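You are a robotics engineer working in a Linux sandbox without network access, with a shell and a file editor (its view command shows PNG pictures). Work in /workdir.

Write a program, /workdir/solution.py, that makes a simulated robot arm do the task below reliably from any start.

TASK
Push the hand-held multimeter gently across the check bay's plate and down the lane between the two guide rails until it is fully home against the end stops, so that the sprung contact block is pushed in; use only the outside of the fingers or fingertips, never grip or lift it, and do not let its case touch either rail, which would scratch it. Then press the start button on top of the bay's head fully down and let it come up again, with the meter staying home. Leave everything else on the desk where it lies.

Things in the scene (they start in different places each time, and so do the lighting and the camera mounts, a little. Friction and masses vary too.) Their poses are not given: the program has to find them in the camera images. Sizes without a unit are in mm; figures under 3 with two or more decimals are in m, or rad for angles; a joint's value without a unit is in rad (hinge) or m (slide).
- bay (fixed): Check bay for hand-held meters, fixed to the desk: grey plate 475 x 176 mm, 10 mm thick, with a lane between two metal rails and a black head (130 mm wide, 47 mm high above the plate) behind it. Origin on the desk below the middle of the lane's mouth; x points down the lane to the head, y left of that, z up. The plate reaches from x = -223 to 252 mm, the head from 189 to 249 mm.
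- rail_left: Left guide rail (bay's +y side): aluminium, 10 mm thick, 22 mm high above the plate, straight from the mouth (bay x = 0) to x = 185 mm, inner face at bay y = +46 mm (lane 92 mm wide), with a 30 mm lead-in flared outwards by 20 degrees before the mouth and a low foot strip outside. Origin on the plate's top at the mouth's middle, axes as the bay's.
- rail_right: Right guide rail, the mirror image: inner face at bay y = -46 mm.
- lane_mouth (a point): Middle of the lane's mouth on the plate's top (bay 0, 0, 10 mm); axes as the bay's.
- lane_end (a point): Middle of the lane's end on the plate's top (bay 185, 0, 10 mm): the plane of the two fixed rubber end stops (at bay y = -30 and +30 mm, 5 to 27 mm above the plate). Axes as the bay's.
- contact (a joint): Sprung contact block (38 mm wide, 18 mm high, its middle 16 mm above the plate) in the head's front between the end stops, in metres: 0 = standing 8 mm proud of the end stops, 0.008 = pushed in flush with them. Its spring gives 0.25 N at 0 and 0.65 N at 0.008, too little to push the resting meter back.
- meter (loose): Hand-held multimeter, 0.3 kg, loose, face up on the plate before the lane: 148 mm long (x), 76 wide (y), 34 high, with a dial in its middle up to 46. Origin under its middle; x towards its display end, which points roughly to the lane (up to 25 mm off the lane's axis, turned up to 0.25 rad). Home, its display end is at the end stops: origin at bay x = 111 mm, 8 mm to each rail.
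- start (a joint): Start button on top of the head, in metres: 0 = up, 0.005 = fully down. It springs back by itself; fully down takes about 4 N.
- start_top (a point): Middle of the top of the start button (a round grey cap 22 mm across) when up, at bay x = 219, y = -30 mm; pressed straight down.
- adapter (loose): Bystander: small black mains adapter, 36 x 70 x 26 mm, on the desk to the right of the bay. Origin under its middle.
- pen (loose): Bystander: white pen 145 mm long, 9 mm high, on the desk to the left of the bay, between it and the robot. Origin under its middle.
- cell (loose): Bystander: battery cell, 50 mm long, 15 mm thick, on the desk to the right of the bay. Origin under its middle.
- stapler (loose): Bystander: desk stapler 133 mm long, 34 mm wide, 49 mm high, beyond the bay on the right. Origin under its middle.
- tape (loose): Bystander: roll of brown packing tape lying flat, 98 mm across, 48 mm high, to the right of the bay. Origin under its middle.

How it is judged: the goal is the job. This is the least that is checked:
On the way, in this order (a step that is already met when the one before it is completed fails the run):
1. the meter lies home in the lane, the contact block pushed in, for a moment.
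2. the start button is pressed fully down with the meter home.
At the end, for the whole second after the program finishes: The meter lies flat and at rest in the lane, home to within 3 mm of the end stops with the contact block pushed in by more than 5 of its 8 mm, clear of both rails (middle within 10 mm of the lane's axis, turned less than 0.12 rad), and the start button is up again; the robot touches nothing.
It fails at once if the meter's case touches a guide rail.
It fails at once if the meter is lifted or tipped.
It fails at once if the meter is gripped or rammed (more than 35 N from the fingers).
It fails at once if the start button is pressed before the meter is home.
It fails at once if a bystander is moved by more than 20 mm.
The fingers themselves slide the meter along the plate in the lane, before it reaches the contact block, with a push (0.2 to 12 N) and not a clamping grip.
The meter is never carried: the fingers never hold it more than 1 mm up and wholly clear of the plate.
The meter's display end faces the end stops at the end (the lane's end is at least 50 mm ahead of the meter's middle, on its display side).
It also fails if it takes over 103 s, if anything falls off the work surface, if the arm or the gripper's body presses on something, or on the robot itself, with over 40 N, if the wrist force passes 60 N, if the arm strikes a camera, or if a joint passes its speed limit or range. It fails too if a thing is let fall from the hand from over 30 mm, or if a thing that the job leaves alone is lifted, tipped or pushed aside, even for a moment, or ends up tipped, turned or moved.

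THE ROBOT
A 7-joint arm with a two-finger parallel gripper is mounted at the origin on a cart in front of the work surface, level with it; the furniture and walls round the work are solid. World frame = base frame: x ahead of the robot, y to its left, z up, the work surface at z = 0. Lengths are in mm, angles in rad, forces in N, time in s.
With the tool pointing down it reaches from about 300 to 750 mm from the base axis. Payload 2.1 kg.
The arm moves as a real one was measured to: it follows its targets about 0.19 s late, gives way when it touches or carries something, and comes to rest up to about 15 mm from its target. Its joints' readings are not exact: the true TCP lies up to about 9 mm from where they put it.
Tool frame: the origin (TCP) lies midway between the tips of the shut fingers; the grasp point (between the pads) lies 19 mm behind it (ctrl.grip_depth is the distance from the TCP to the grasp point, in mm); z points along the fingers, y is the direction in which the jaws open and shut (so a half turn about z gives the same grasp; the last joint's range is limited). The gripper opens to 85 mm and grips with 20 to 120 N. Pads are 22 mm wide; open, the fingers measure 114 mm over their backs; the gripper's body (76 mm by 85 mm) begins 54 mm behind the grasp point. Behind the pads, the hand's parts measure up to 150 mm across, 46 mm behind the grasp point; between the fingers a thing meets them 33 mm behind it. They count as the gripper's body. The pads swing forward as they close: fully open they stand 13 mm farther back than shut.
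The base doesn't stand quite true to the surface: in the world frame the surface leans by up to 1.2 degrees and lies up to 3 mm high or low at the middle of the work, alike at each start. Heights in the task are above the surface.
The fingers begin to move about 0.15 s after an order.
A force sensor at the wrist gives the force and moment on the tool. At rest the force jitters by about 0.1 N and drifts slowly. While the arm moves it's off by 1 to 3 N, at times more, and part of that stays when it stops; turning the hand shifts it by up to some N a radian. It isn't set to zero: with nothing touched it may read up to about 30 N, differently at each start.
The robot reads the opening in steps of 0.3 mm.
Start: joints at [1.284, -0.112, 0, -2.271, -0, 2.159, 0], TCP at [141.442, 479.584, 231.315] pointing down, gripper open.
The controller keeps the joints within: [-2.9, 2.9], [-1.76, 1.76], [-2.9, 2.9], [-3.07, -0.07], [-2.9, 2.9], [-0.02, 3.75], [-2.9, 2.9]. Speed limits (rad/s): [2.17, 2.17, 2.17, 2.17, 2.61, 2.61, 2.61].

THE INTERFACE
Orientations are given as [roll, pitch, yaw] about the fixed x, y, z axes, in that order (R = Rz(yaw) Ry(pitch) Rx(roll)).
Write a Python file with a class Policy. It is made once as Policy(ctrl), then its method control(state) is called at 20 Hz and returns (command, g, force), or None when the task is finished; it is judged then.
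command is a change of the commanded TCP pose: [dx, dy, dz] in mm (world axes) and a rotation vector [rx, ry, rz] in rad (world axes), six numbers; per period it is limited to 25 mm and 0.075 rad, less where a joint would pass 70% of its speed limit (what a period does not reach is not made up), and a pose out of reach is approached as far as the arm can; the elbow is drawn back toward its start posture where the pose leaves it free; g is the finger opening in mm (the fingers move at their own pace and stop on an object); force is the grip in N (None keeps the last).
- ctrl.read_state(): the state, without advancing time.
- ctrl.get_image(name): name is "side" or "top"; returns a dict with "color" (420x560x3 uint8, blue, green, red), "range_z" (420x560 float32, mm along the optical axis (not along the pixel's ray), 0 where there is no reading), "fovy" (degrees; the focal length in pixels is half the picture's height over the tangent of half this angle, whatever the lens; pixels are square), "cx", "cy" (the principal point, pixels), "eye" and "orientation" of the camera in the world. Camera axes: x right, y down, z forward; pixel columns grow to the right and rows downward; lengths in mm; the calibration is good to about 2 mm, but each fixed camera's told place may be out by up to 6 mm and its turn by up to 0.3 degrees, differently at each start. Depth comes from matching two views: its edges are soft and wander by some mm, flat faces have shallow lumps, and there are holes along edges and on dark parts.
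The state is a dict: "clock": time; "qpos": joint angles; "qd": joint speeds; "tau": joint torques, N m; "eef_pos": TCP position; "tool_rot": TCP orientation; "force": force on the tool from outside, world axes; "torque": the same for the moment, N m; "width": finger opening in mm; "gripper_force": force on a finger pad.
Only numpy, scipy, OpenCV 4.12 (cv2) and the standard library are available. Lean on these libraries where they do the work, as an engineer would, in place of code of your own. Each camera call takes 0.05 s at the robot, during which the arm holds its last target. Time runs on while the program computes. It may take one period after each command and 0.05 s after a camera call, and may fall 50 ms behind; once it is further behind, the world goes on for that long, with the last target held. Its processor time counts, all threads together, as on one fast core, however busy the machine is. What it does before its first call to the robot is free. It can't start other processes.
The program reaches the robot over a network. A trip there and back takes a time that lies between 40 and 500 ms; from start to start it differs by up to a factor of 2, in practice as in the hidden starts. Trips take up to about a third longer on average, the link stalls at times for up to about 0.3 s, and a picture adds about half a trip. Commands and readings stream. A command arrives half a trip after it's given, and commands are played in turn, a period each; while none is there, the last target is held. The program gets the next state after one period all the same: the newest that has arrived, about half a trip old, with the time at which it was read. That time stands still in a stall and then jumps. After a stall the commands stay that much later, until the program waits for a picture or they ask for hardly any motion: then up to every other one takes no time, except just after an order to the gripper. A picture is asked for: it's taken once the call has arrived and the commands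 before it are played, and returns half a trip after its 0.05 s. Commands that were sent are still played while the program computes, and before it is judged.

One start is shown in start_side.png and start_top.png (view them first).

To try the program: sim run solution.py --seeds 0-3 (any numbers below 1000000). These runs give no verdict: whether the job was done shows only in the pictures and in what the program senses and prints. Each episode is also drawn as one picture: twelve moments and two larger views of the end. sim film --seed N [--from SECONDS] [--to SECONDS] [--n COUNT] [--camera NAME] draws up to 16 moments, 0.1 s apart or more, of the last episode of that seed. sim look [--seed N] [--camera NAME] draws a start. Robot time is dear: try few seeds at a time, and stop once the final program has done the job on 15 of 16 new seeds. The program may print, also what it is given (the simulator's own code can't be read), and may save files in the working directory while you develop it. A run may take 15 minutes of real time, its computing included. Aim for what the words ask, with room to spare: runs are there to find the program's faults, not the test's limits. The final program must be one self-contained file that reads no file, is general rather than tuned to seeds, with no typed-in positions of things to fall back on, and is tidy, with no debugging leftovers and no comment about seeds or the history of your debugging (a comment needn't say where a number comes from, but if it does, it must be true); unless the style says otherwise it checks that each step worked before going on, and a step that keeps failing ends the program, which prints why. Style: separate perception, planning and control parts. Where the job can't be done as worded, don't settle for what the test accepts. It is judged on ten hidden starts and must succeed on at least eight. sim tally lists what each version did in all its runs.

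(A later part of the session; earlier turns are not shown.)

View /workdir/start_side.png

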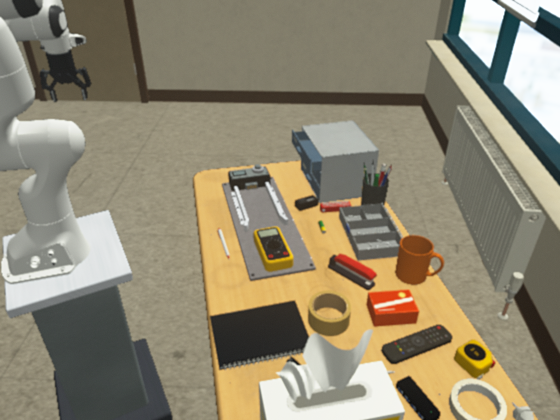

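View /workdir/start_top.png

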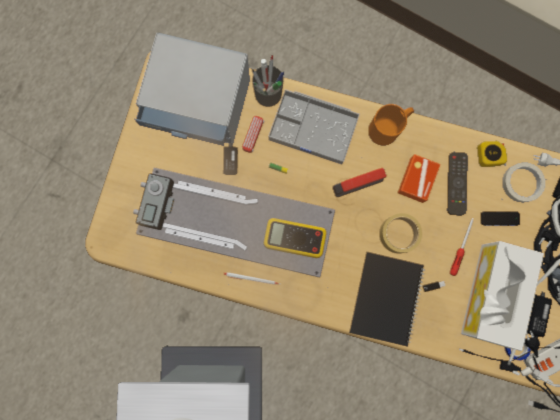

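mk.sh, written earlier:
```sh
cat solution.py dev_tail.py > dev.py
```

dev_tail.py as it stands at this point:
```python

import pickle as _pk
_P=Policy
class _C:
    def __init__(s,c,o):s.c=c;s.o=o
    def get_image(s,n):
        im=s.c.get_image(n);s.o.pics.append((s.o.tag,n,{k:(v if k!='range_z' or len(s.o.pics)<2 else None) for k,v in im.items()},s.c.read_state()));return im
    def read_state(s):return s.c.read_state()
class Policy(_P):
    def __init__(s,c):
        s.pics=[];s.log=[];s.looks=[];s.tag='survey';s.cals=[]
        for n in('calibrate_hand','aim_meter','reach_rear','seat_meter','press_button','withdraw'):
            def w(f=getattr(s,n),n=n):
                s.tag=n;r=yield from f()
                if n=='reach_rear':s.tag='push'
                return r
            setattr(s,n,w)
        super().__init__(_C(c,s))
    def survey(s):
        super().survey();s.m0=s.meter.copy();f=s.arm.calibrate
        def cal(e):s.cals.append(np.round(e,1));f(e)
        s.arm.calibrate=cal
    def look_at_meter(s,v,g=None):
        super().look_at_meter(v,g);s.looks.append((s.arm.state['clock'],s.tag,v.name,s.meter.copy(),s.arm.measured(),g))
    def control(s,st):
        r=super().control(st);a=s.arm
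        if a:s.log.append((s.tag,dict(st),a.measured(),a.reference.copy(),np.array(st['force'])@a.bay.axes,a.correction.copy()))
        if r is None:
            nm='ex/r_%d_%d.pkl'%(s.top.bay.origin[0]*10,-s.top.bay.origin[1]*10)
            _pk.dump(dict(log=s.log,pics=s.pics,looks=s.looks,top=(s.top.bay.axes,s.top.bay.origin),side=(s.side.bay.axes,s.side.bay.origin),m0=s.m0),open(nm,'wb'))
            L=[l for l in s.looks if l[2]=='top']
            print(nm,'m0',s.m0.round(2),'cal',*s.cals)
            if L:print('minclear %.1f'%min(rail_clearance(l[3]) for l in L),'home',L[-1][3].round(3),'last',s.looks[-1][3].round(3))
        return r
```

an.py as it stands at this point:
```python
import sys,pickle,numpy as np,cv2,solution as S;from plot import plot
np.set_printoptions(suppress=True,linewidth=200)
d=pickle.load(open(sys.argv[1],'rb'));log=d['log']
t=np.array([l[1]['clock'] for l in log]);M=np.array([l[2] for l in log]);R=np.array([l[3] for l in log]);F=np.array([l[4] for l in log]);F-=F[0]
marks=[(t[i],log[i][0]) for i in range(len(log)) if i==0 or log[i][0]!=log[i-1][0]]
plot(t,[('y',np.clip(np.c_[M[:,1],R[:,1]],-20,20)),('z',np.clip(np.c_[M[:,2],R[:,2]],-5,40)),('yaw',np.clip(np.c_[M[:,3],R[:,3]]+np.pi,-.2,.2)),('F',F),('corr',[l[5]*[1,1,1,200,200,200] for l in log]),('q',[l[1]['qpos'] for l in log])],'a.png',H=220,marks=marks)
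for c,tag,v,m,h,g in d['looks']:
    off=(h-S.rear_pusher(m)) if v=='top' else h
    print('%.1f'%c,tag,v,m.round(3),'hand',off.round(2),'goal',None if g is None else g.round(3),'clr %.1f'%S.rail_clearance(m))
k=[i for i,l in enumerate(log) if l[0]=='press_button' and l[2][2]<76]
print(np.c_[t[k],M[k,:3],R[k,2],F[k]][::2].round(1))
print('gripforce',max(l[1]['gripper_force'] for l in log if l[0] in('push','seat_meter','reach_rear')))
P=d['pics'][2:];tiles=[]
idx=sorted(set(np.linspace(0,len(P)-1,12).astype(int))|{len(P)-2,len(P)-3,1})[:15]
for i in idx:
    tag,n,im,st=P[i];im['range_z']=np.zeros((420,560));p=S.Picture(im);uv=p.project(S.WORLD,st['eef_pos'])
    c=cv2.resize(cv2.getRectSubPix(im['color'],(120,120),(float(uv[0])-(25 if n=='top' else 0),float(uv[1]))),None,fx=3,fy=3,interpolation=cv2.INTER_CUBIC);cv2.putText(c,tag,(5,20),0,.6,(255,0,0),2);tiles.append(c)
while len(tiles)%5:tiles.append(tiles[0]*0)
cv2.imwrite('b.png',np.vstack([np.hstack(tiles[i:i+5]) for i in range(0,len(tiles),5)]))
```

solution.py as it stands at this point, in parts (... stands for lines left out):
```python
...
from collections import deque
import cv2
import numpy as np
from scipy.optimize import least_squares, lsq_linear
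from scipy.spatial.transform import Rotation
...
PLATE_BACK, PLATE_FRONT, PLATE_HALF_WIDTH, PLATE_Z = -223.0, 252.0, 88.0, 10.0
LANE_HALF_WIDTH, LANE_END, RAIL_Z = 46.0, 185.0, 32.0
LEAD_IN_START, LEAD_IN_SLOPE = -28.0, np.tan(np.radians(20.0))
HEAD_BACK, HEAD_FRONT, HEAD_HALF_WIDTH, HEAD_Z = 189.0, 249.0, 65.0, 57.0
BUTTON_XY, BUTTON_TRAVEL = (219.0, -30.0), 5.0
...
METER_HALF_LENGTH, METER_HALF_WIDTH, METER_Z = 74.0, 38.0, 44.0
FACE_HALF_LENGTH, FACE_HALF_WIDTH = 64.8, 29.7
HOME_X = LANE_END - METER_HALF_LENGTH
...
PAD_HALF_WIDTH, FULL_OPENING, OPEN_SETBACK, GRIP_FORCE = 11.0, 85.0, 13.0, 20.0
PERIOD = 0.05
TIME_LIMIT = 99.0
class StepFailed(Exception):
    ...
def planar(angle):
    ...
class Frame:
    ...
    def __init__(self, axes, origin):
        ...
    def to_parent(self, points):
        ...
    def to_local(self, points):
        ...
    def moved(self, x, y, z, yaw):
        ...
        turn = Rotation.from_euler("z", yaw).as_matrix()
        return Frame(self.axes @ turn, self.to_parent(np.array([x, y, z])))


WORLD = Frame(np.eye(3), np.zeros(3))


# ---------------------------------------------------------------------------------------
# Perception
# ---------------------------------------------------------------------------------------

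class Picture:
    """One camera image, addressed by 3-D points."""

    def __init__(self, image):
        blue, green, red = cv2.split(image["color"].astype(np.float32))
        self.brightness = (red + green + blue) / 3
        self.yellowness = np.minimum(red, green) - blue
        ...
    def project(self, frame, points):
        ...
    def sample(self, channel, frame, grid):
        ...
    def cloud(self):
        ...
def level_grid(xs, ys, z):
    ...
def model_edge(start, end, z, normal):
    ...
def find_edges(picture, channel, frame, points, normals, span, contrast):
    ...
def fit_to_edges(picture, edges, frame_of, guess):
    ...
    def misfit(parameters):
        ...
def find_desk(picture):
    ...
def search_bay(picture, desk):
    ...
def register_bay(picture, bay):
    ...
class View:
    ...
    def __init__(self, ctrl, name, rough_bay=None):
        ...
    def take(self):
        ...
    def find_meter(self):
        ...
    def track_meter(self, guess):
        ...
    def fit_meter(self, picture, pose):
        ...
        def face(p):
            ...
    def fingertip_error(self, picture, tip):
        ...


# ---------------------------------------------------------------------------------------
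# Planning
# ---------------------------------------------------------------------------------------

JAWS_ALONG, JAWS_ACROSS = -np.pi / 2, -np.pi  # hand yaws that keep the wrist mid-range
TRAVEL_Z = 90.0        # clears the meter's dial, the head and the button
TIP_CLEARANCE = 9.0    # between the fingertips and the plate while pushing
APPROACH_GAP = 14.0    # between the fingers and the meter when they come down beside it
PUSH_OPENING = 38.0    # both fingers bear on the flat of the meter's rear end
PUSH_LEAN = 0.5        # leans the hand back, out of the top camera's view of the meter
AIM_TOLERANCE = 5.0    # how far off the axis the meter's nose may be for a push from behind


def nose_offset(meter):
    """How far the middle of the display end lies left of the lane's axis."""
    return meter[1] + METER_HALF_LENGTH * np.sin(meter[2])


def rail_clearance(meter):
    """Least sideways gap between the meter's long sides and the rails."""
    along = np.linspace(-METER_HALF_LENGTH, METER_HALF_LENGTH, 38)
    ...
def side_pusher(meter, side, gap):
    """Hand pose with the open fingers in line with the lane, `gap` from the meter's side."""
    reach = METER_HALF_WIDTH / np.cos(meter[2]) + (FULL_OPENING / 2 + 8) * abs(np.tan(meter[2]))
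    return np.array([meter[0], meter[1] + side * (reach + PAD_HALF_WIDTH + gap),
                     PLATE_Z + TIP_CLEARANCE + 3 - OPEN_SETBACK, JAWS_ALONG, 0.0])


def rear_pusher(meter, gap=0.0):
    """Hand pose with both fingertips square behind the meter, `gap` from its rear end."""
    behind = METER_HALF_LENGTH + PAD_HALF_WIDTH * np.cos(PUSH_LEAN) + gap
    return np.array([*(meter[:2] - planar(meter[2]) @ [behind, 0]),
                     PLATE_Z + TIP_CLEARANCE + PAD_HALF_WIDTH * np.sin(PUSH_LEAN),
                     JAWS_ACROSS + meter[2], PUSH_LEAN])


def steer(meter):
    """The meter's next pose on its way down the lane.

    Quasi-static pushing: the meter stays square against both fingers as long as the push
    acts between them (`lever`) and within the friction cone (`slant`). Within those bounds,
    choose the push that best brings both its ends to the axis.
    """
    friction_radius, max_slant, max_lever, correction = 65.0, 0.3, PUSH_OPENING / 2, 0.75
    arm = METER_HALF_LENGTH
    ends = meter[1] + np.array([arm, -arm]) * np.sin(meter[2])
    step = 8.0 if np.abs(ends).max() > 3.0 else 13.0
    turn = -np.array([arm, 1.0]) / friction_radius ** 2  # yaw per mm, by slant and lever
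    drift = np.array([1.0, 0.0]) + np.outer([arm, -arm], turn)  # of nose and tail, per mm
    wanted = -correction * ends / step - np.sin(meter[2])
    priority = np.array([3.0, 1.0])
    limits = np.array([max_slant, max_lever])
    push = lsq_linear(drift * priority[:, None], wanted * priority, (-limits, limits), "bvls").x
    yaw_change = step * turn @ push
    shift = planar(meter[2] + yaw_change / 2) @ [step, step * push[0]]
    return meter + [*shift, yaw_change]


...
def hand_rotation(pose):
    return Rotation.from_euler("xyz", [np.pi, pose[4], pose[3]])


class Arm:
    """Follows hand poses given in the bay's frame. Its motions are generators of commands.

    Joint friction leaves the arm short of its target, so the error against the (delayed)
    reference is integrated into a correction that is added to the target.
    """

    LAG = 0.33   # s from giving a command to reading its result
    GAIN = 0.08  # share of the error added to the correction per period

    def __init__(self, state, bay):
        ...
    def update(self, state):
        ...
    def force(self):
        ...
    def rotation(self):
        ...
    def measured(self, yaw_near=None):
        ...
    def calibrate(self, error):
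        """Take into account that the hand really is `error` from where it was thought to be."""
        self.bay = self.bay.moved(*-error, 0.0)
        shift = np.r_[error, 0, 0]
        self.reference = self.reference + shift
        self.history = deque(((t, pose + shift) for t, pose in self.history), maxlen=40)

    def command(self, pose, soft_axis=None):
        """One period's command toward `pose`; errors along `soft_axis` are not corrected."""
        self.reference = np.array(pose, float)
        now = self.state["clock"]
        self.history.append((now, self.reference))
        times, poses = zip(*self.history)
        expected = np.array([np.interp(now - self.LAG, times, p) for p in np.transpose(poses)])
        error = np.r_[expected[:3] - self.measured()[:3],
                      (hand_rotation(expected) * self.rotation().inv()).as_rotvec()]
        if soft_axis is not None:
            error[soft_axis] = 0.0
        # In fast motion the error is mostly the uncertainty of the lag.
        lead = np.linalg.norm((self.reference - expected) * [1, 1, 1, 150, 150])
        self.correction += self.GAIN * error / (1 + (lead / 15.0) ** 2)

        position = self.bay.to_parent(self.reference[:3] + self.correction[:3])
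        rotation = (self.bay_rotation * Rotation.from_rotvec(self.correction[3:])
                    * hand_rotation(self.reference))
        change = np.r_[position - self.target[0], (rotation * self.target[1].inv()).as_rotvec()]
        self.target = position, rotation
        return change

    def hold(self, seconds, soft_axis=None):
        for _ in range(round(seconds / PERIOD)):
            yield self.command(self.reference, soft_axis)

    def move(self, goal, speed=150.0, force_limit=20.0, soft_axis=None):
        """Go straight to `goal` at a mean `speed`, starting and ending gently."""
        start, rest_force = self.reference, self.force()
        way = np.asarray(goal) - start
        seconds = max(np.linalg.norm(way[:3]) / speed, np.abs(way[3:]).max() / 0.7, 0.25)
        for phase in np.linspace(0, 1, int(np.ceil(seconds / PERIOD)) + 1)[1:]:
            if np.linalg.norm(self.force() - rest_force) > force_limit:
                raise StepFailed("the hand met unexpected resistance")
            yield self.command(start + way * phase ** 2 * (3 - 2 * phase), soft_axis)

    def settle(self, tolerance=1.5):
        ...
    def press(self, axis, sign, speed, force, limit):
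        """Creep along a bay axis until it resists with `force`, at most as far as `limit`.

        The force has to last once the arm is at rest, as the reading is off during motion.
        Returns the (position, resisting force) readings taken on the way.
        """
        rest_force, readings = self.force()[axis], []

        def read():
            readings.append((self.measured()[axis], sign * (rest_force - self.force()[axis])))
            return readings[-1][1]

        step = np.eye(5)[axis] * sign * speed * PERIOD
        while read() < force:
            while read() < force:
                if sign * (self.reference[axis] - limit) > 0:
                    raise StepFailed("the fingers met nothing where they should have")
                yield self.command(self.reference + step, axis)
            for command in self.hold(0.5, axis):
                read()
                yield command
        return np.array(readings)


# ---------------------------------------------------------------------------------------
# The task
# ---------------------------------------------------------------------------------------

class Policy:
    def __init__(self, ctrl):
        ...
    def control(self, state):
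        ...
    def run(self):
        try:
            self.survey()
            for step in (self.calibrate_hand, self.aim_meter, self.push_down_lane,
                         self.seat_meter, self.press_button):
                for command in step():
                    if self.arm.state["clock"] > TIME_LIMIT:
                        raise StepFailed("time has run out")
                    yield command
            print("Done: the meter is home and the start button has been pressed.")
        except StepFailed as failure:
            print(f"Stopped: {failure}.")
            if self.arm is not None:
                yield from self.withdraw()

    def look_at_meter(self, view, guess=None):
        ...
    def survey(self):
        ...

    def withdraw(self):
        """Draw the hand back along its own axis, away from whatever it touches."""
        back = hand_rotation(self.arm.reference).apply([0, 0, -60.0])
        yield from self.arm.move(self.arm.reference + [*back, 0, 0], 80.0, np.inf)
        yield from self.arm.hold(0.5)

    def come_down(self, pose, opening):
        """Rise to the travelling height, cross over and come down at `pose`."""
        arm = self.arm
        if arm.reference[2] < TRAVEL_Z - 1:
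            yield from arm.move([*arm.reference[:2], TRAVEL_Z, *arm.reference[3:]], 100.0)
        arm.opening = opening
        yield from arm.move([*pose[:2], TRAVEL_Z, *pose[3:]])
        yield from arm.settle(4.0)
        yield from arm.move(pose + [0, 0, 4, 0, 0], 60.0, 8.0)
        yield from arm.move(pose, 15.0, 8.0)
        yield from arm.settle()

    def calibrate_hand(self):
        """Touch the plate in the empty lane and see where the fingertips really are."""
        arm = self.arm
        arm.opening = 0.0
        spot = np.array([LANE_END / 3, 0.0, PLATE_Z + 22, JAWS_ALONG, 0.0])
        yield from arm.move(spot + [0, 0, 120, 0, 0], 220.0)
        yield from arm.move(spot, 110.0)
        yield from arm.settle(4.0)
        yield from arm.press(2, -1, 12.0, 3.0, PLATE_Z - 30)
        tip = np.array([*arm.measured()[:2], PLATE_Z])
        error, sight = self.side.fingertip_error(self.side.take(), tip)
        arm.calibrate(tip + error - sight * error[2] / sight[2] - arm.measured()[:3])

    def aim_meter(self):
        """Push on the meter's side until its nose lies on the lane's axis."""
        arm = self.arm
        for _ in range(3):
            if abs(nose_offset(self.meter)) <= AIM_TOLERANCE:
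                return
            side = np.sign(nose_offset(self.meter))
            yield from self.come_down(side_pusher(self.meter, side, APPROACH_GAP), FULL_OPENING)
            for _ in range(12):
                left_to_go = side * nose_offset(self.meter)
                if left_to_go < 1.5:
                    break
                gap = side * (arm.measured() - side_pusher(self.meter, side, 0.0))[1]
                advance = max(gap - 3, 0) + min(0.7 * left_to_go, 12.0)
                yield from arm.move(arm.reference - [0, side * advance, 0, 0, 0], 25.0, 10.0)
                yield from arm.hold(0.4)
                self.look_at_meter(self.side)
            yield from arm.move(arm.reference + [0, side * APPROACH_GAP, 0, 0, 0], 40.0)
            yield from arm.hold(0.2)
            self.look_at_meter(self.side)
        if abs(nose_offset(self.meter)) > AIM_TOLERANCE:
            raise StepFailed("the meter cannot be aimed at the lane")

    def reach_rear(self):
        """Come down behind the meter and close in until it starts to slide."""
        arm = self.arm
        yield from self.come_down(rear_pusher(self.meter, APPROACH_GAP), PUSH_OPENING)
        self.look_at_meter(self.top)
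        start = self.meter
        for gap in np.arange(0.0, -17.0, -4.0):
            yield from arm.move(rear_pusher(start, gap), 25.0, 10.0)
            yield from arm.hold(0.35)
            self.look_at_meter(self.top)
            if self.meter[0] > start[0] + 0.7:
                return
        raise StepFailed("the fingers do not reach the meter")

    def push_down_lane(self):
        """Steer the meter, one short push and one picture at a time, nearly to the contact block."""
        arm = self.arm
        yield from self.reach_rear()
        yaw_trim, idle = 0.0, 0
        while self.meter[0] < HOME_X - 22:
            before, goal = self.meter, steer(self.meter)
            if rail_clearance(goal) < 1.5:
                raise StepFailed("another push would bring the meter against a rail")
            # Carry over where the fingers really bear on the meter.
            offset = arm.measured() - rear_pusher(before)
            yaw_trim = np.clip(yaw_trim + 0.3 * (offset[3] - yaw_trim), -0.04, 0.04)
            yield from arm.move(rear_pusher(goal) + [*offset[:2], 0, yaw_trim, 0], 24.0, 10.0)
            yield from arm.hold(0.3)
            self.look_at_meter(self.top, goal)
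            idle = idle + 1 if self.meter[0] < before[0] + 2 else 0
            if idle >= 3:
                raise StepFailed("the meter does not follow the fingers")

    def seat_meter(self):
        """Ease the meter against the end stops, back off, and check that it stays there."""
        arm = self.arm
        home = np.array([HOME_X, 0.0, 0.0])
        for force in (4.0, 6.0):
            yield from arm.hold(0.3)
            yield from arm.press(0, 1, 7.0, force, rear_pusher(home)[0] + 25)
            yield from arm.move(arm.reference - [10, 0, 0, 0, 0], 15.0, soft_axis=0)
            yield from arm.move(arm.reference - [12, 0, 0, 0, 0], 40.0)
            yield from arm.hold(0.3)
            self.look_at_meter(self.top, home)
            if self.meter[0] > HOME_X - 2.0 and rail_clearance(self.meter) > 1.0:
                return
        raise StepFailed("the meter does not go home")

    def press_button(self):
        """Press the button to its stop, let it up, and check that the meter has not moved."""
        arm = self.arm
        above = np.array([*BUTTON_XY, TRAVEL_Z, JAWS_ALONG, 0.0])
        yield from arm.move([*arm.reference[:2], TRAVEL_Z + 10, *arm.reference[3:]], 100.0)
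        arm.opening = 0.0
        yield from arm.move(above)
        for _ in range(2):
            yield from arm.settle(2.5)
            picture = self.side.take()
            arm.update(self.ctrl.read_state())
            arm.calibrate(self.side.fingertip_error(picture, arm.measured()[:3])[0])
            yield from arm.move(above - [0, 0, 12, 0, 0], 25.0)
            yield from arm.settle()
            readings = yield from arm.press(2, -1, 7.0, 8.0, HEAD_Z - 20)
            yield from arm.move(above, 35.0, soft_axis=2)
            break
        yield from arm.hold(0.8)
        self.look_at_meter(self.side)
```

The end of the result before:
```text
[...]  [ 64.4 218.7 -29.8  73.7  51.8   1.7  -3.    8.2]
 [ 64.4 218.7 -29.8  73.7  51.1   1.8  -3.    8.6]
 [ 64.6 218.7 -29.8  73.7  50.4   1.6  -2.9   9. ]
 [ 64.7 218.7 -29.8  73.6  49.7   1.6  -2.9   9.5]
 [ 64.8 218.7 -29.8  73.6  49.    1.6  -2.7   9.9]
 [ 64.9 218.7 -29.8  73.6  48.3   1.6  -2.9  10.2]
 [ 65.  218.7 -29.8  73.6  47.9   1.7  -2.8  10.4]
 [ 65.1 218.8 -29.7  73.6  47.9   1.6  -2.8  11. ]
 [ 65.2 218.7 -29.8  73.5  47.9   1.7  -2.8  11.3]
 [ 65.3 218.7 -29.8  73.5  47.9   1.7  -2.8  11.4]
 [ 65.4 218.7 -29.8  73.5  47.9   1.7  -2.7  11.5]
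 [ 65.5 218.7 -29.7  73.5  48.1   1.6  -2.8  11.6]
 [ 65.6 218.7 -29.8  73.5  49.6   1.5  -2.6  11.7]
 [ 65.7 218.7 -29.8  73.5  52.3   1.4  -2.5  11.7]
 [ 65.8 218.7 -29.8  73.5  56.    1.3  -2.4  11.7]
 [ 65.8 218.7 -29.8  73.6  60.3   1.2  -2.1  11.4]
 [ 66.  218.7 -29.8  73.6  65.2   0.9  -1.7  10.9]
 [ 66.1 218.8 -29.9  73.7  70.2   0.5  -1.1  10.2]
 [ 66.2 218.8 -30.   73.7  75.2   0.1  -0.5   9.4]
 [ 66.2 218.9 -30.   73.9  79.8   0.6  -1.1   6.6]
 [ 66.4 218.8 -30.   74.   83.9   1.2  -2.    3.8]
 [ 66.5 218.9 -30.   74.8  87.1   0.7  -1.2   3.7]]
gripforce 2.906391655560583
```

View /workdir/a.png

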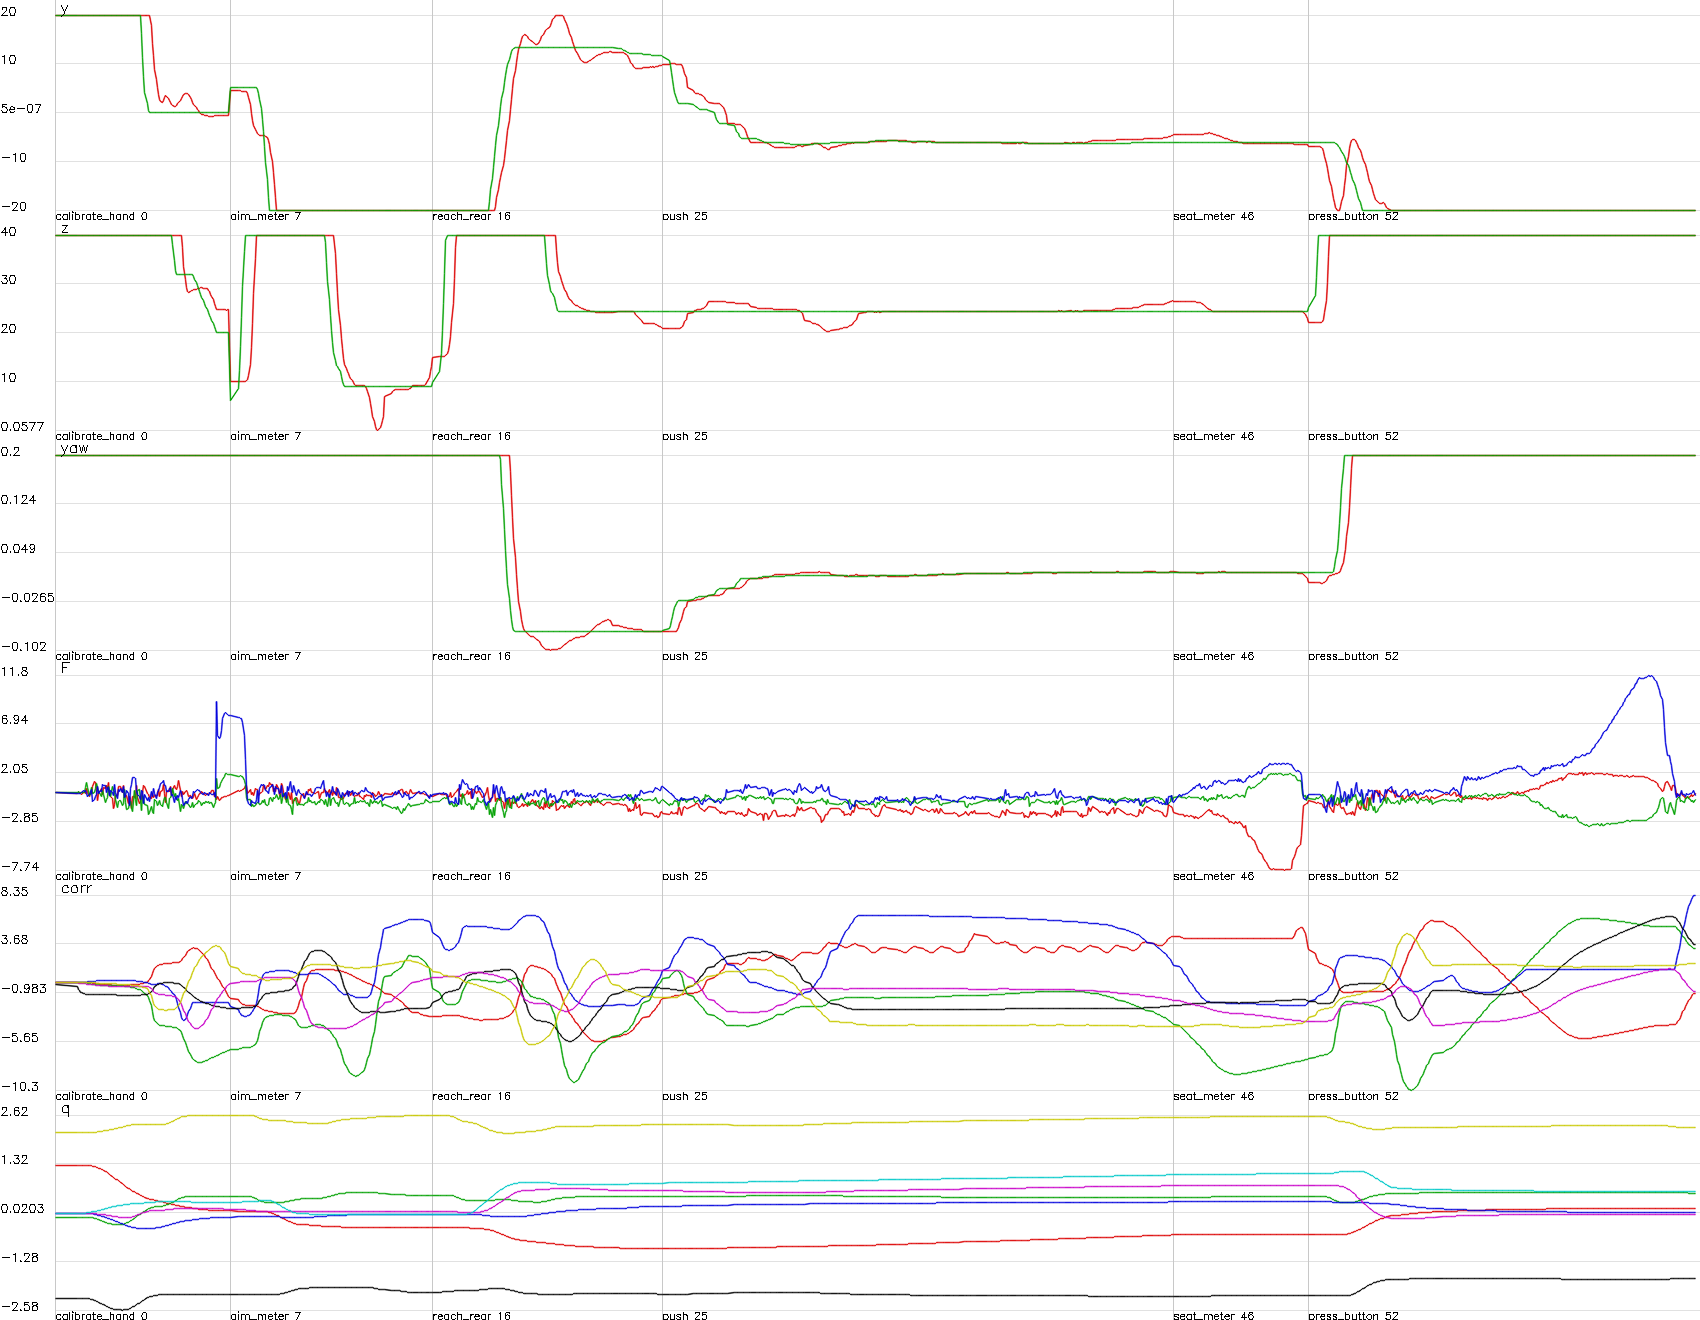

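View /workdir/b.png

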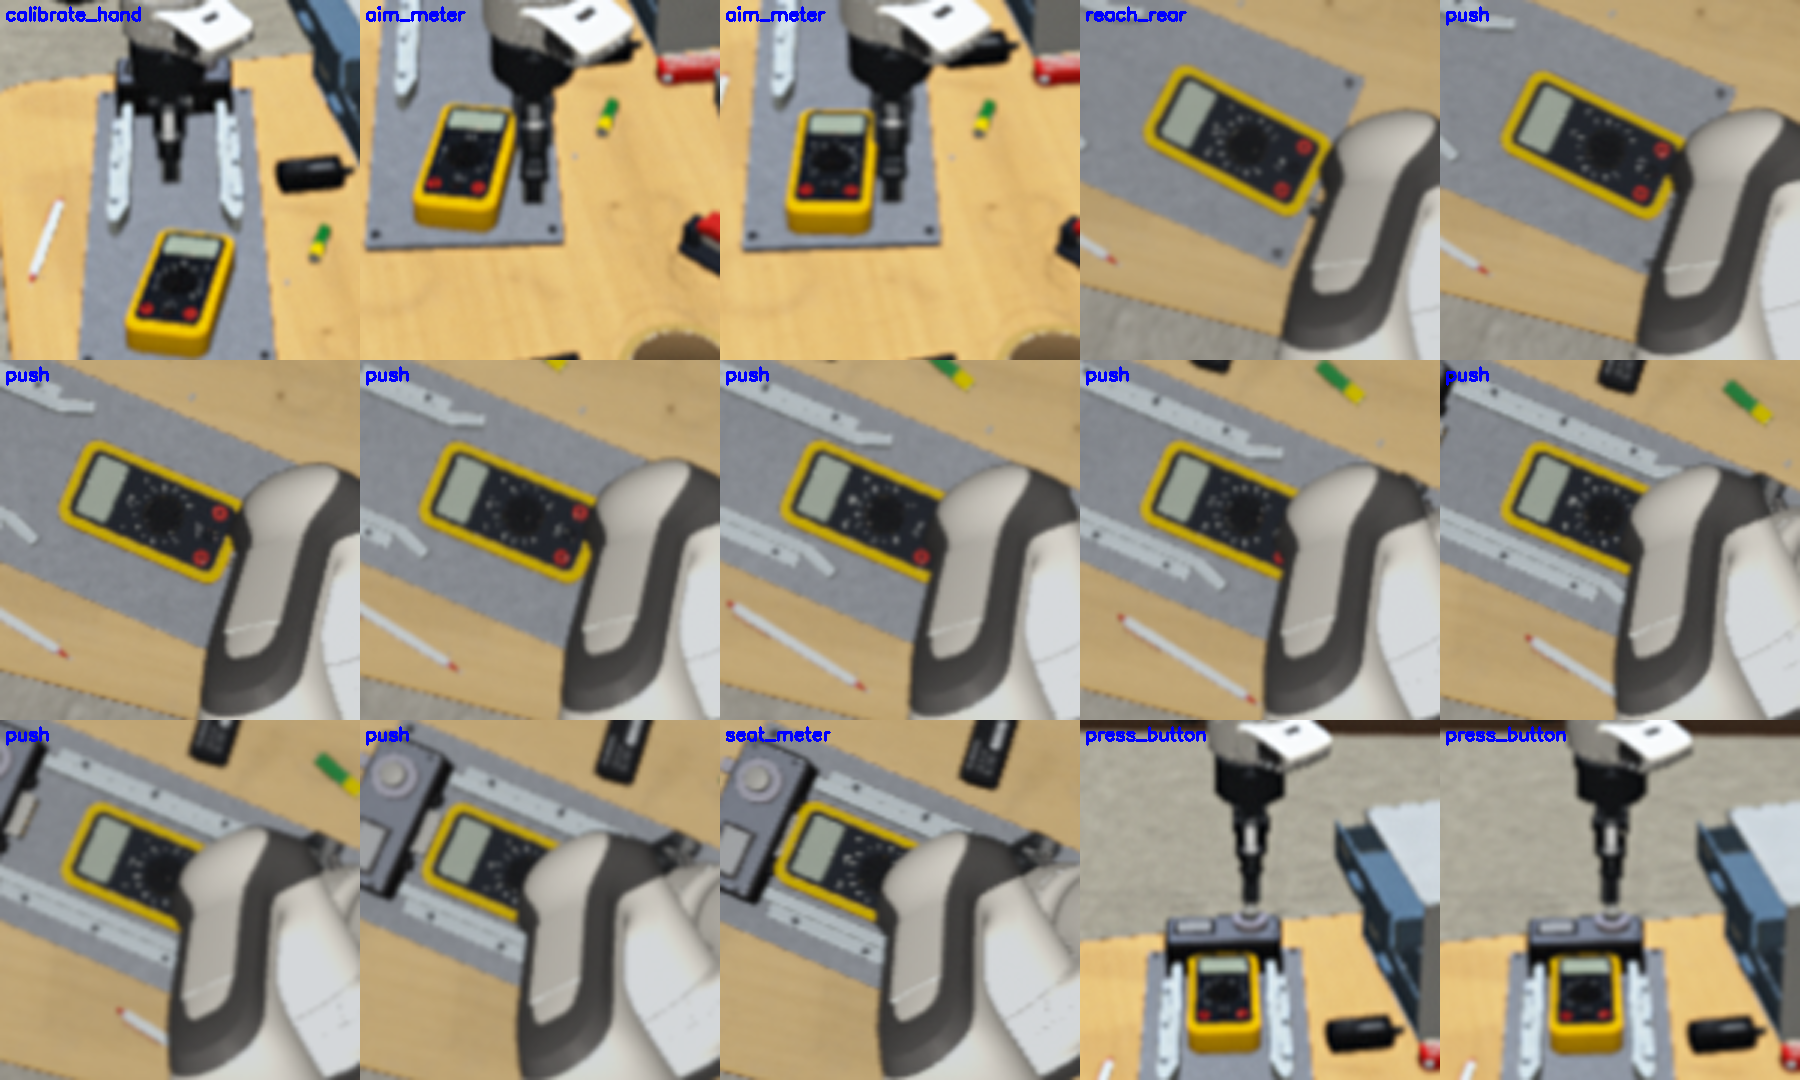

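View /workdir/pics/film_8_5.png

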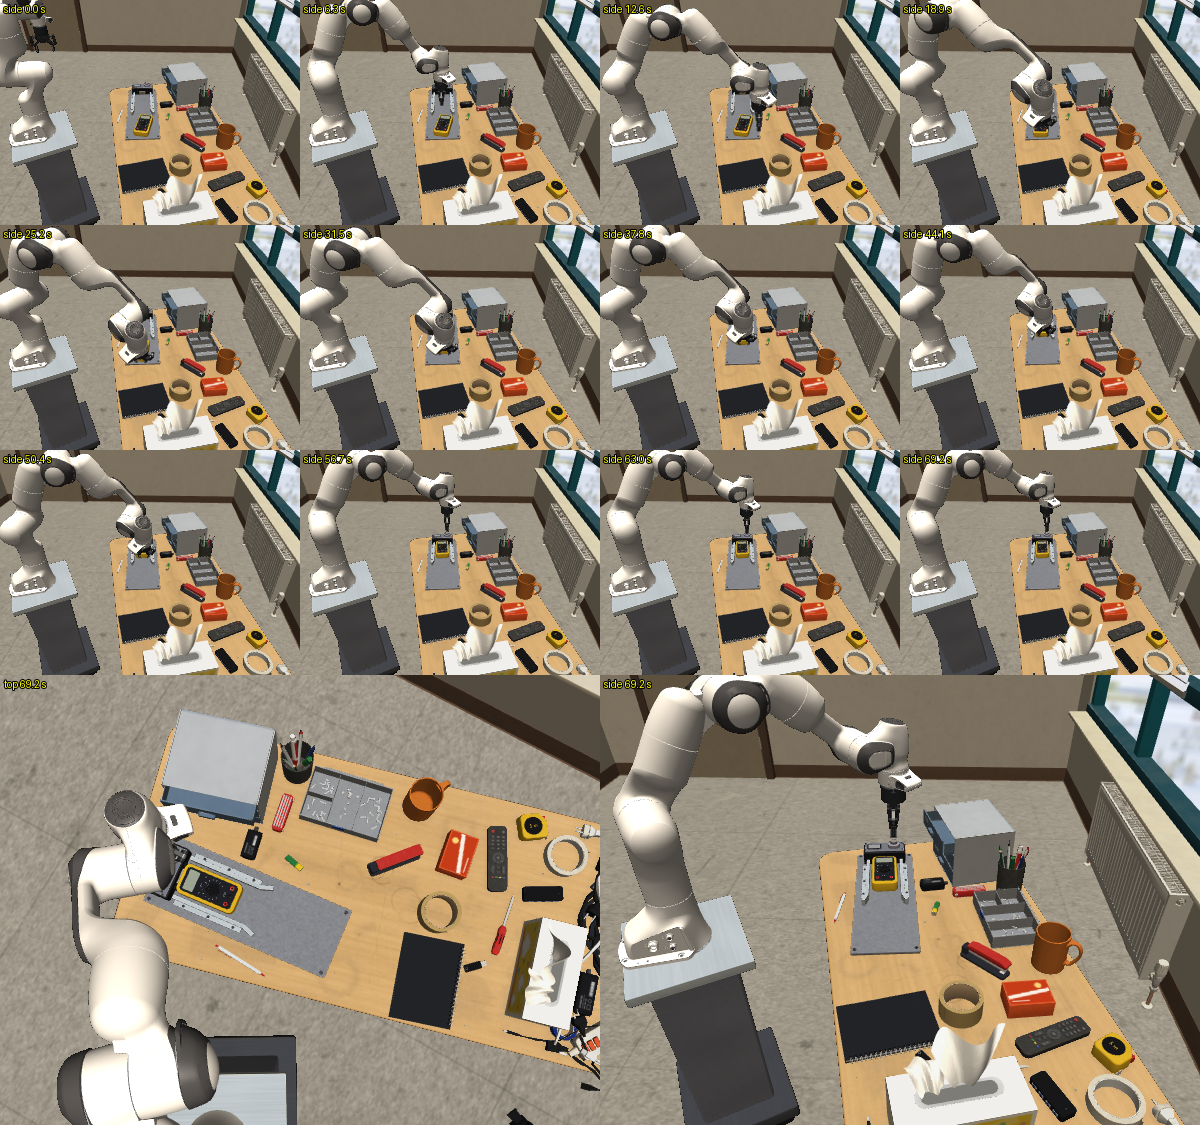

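```bash
cd /workdir; python3 - <<'E'
s=open('solution.py').read()
def rep(a,b):
    global s
    assert s.count(a)==1,a
    s=s.replace(a,b)
def between(a,b,new):
    global s
    i=s.index(a);j=s.index(b,i) if b else len(s);s=s[:i]+new+s[j:]
between("TRAVEL_Z = 90.0","\n\ndef nose_offset","""TRAVEL_Z = 85.0        # clears the meter's dial
HOVER_Z = 100.0        # clears the button
APPROACH_GAP = 16.0    # between the fingers and the meter when they come down beside it
READY_GAP = 4.0        # the same, where they steady themselves before a push
PUSH_OPENING = 30.0    # both fingers bear on the flat between the meter's rounded corners
PUSH_LEAN = 0.65       # leans the arm back, out of the top camera's view of the meter
SIDE_TIP_Z = PLATE_Z + 14.0  # lowest point of the fingers in a push from the side
REAR_TIP_Z = PLATE_Z + 8.0   # and from behind
AIM_TOLERANCE = 5.0    # how far off the axis the meter's nose may be for a push from behind
MAX_SLIP = 5.0         # how far the fingers may slide off the middle of the rear end
""")
rep("PLATE_Z + TIP_CLEARANCE + 3 - OPEN_SETBACK","SIDE_TIP_Z - OPEN_SETBACK")
rep("PLATE_Z + TIP_CLEARANCE + PAD","REAR_TIP_Z + PAD")
rep("65.0, 0.3, PUSH_OPENING / 2, 0.75","65.0, 0.22, PUSH_OPENING / 2 + 2, 0.75")
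rep("else 13.0","else 14.0")
rep('''    def command(self, pose, soft_axis=None):
        """One period's command toward `pose`; errors along `soft_axis` are not corrected."""''','''    def command(self, pose, soft=()):
        """One period's command toward `pose`, leaving errors along the `soft` axes uncorrected."""''')
rep("""        if soft_axis is not None:
            error[soft_axis] = 0.0
""","""        error[list(soft)] = 0.0
""")
rep("    GAIN = 0.08  # share of the error added to the correction per period\n","    GAIN = 0.08  # share of the error added to the correction per period\n    ALL_AXES = range(6)\n")
s=s.replace("soft_axis=None","soft=()").replace("self.reference, soft_axis)","self.reference, soft)").replace("2 * phase), soft_axis)","2 * phase), soft)")
rep("""                yield self.command(self.reference + step, axis)
            for command in self.hold(0.5, axis):""","""                blocked = readings[-1][1] > 2.0
                yield self.command(self.reference + step, self.ALL_AXES if blocked else [axis])
            for command in self.hold(0.5, self.ALL_AXES):""")
rep("""        return np.array(readings)
""","""        return np.array(readings)

    def release(self, axis, sign, distance):
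        \"\"\"Take the load off after `press`, then back away by `distance`.\"\"\"
        back = -sign * np.eye(5)[axis]
        wound_up = sign * (self.reference - self.measured())[axis]
        yield from self.move(self.reference + back * (wound_up + 3), 25.0, soft=self.ALL_AXES)
        yield from self.move(self.reference + back * (distance - 3), 35.0)
""")
between("    def come_down(self","    def calibrate_hand",'''    def rise(self, height):
        pose = self.arm.reference
        yield from self.arm.move([*pose[:2], max(pose[2], height), *pose[3:]], 100.0)

    def come_down(self, pose, opening):
        """Rise to the travelling height, cross over and come down at `pose`."""
        arm = self.arm
        yield from self.rise(TRAVEL_Z)
        arm.opening = opening
        yield from arm.move([*pose[:2], TRAVEL_Z, *pose[3:]])
        yield from arm.settle(4.0)
        yield from arm.move(pose + [0, 0, 4, 0, 0], 60.0, 8.0)
        yield from arm.settle(3.0)

    def get_ready(self, pose):
        """Close in slowly on a pose just short of the meter, taking up the joints' play."""
        yield from self.arm.move(pose, 14.0, 8.0)
        yield from self.arm.settle()

''')
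rep("PLATE_Z + 22, JAWS","PLATE_Z + 30, JAWS")
rep("""        arm.calibrate(tip + error - sight * error[2] / sight[2] - arm.measured()[:3])
""","""        on_plate = tip + error - sight * error[2] / sight[2]
        arm.calibrate(on_plate - arm.measured()[:3])
""")
between("    def aim_meter",None,'''    def aim_meter(self):
        """Push on the meter's side until its nose lies on the lane's axis."""
        for _ in range(2):
            if abs(nose_offset(self.meter)) > AIM_TOLERANCE:
                yield from self.push_from_side(np.sign(nose_offset(self.meter)))
        if abs(nose_offset(self.meter)) > AIM_TOLERANCE:
            raise StepFailed("the meter cannot be aimed at the lane")

    def push_from_side(self, side):
        arm = self.arm
        yield from self.come_down(side_pusher(self.meter, side, APPROACH_GAP), FULL_OPENING)
        yield from self.get_ready(side_pusher(self.meter, side, READY_GAP))
        for _ in range(10):
            left_to_go = side * nose_offset(self.meter)
            if left_to_go < 2.0:
                break
            advance = np.clip(0.75 * left_to_go, 2.5, 12.0)
            yield from arm.move(arm.reference - [0, side * advance, 0, 0, 0], 20.0, 10.0)
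            yield from arm.hold(0.35)
            self.look_at_meter(self.side)
        yield from arm.move(arm.reference + [0, side * APPROACH_GAP, 0, 0, 0], 35.0)
        yield from arm.hold(0.2)
        self.look_at_meter(self.side)

    def reach_rear(self):
        """Come down behind the meter and put both fingertips to its rear end."""
        yield from self.come_down(rear_pusher(self.meter, APPROACH_GAP), PUSH_OPENING)
        self.look_at_meter(self.top)
        yield from self.touch_rear()

    def touch_rear(self):
        """Line up just behind the meter and close in until it starts to slide."""
        start = self.meter
        yield from self.get_ready(rear_pusher(start, READY_GAP))
        for gap in np.arange(-2.0, -15.0, -4.0):
            yield from self.arm.move(rear_pusher(start, gap), 15.0, 10.0)
            yield from self.arm.hold(0.3)
            self.look_at_meter(self.top)
            if self.meter[0] > start[0] + 0.7:
                return
        raise StepFailed("the fingers do not reach the meter")

    def push_down_lane(self):
        """Steer the meter nearly to the contact block, taking a picture after each short push."""
        arm = self.arm
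        yaw_trim, idle = 0.0, 0
        while self.meter[0] < HOME_X - 23:
            if abs((arm.measured() - rear_pusher(self.meter))[1]) > MAX_SLIP:
                yield from arm.move(arm.reference - [10, 0, 0, 0, 0], 25.0)
                yield from self.touch_rear()
            before, goal = self.meter, steer(self.meter)
            if rail_clearance(goal) < 2.0:
                raise StepFailed("another push would bring the meter against a rail")
            # Carry over where the fingers really bear on the meter.
            offset = arm.measured() - rear_pusher(before)
            yaw_trim = np.clip(yaw_trim + 0.3 * (offset[3] - yaw_trim), -0.04, 0.04)
            yield from arm.move(rear_pusher(goal) + [*offset[:2], 0, yaw_trim, 0], 24.0, 10.0)
            yield from arm.hold(0.3)
            self.look_at_meter(self.top, goal)
            idle = idle + 1 if self.meter[0] < before[0] + 2 else 0
            if idle >= 3:
                raise StepFailed("the meter does not follow the fingers")

    def seat_meter(self):
        """Ease the meter against the end stops, back off, and check that it stays there."""
        arm = self.arm
        home = np.array([HOME_X, 0.0, 0.0])
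        for force in (4.0, 6.0):
            yield from arm.hold(0.2)
            yield from arm.press(0, 1, 8.0, force, rear_pusher(home)[0] + 30)
            yield from arm.release(0, 1, 16.0)
            yield from arm.hold(0.3)
            self.look_at_meter(self.top, home)
            if self.meter[0] > HOME_X - 1.5 and rail_clearance(self.meter) > 1.0:
                return
        raise StepFailed("the meter does not go home")

    def press_button(self):
        """Press the button to its stop, let it up, and check that the meter has not moved."""
        arm = self.arm
        above = np.array([*BUTTON_XY, HOVER_Z, JAWS_ALONG, 0.0])
        yield from self.rise(HOVER_Z + 10)
        arm.opening = 0.0
        yield from arm.move(above)
        self.look_at_meter(self.side)
        seated = self.meter
        for _ in range(2):
            yield from arm.settle(3.0)
            picture = self.side.take()
            arm.update(self.ctrl.read_state())
            arm.calibrate(self.side.fingertip_error(picture, arm.measured()[:3])[0])
            yield from arm.move(above - [0, 0, 10, 0, 0], 20.0, 8.0)
            yield from arm.settle(2.0)
            readings = yield from arm.press(2, -1, 10.0, 7.0, HEAD_Z - 15)
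            yield from arm.release(2, -1, 25.0)
            if is_full_stroke(readings):
                break
            yield from arm.move(above, 35.0)
        else:
            raise StepFailed("the button does not go fully down")
        yield from arm.hold(0.6)
        self.look_at_meter(self.side)
        if abs(self.meter[0] - seated[0]) > 2.0:
            raise StepFailed("the meter has not stayed home")
''')
rep("""            for step in (self.calibrate_hand, self.aim_meter, self.push_down_lane,
                         self.seat_meter, self.press_button):""","""            for step in (self.calibrate_hand, self.aim_meter, self.reach_rear,
                         self.push_down_lane, self.seat_meter, self.press_button):""")
rep("""

# ---------------------------------------------------------------------------------------
# Planning""",'''

def is_full_stroke(readings):
    """Whether (height, force) readings show the button giving way and then a hard stop."""
    height, force = readings.T
    free, loaded = (height[force < level][-1] for level in (0.8, force[-1] - 2.0))
    return free - height[-1] > 0.6 * BUTTON_TRAVEL and loaded - height[-1] < 1.0


# ---------------------------------------------------------------------------------------
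# Planning''')
open('solution.py','w').write(s)
d=open('dev_tail.py').read()
d=d.replace("'seat_meter','press","'push_down_lane','seat_meter','press").replace("                if n=='reach_rear':s.tag='push'\n","")
d=d.replace("_P=Policy","""_P=Policy
_fs=is_full_stroke
def is_full_stroke(r):
    h,f=r.T;print('stroke: top %.1f travel %.1f last2N %.2f F %.1f'%(h[f<.8][-1],h[f<.8][-1]-h[-1],h[f<f[-1]-2][-1]-h[-1],f[-1]),_fs(r));return _fs(r)""")
d=d.replace("        return r\nE","")
d=d.replace("            if L:print(","""            np.set_printoptions(suppress=True)
            sl=[(l[4]-rear_pusher(l[3]))[[0,1,3]] for l in L if l[1]=='push_down_lane']
            if sl:print('offset x,y,yaw first/last',sl[0].round(2),sl[-1].round(2),'maxslip %.1f'%np.abs(sl)[:,1].max())
            for tg in('aim_meter','push_down_lane','seat_meter'):
                G=[l for l in s.log if l[0]==tg]
                if G:
                    F=np.array([l[4] for l in G]);F=F-F[0] if tg!='aim_meter' else F-F[-1]
                    print(' ',tg,'t0 %.0f'%G[0][1]['clock'],'zmin %.1f'%min(l[2][2] for l in G[40:] or G),'F',F.min(0).round(1),F.max(0).round(1))
            if L:print(""")
open('dev_tail.py','w').write(d)
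E
sed -i "s/in('push','seat/in('push_down_lane','seat/; s/l\[2\]\[2\]<76/l[2][2]<84 and l[2][0]>200/; s/\[::2\].round(1))/[::4].round(1))/" an.py; sh mk.sh; sim run dev.py --seeds 1-3
```

```text
seed 1: ran (65.49 s, 0.57 s of it while the program computed)
  peaks (forces smoothed over 0.04 s; joint_speed as a share of its limit): {'wrist_N': 10.37, 'joint_speed': 0.24}
  printed:
    stroke: top 81.1 travel 4.9 last2N 0.07 F 9.3 True
    Done: the meter is home and the start button has been pressed.
    ex/r_5225_664.pkl m0 [-1.3378e+02 -4.2100e+00 -5.0000e-02] cal [ 11.5   8.9 -15.8] [1.8 0.1 3. ]
    offset x,y,yaw first/last [ 0.59 -0.31  0.02] [ 0.66 -2.39  0.01] maxslip 2.4
      aim_meter t0 7 zmin 4.7 F [-0.8 -0.8 -1.1] [1.2 4.4 9.7]
      push_down_lane t0 27 zmin 24.3 F [-1.  -0.7 -0.6] [0.5 0.6 1.2]
      seat_meter t0 44 zmin 23.0 F [-5.4 -0.6 -0.9] [0.9 0.7 1.2]
    minclear 6.6 home [112.807   0.256   0.   ] last [115.369  -0.365  -0.001]
seed 2: ran (60.83 s, 0.57 s of it while the program computed)
  peaks (forces smoothed over 0.04 s; joint_speed as a share of its limit): {'wrist_N': 9.36, 'joint_speed': 0.28}
  printed:
    stroke: top 81.2 travel 4.7 last2N 0.07 F 8.9 True
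    Done: the meter is home and the start button has been pressed.
    ex/r_5187_1245.pkl m0 [-128.07   11.4    -0.22] cal [  6.6   2.6 -11.5] [1.7 0.1 3. ]
    offset x,y,yaw first/last [-1.4  -0.57  0.04] [-0.3  -2.6   0.01] maxslip 3.2
      push_down_lane t0 19 zmin 21.3 F [-1.  -0.6 -1.3] [0.8 1.  0.8]
      seat_meter t0 40 zmin 24.2 F [-6.3 -0.7 -1.2] [0.7 2.2 2.9]
    minclear 6.1 home [112.849   0.023   0.002] last [114.575   0.818   0.001]
seed 3: ran (67.08 s, 0.58 s of it while the program computed)
  peaks (forces smoothed over 0.04 s; joint_speed as a share of its limit): {'wrist_N': 10.91, 'joint_speed': 0.27}
  printed:
    stroke: top 81.3 travel 5.0 last2N 0.06 F 9.4 True
    Done: the meter is home and the start button has been pressed.
    ex/r_5044_1362.pkl m0 [-138.55   -3.49   -0.17] cal [-3.9  3.9 -8.2] [ 1.  -0.1  1.7]
    offset x,y,yaw first/last [-3.87 -0.95  0.02] [-2.48 -4.46  0.01] maxslip 4.5
      aim_meter t0 8 zmin 4.7 F [-0.7 -1.  -1.1] [1.6 5.1 9.8]
      push_down_lane t0 27 zmin 20.5 F [-1.  -0.5 -1. ] [1.1 0.7 1.7]
      seat_meter t0 47 zmin 22.7 F [-5.4 -0.3 -1.3] [1.7 1.  1.8]
    minclear 6.7 home [111.815   0.236   0.001] last [110.9     0.171  -0.001]
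seed 1 drawn, picture: /workdir/pics/film_11_1.png
seed 2 drawn, picture: /workdir/pics/film_11_2.png
seed 3 drawn, picture: /workdir/pics/film_11_3.png
3 run
```

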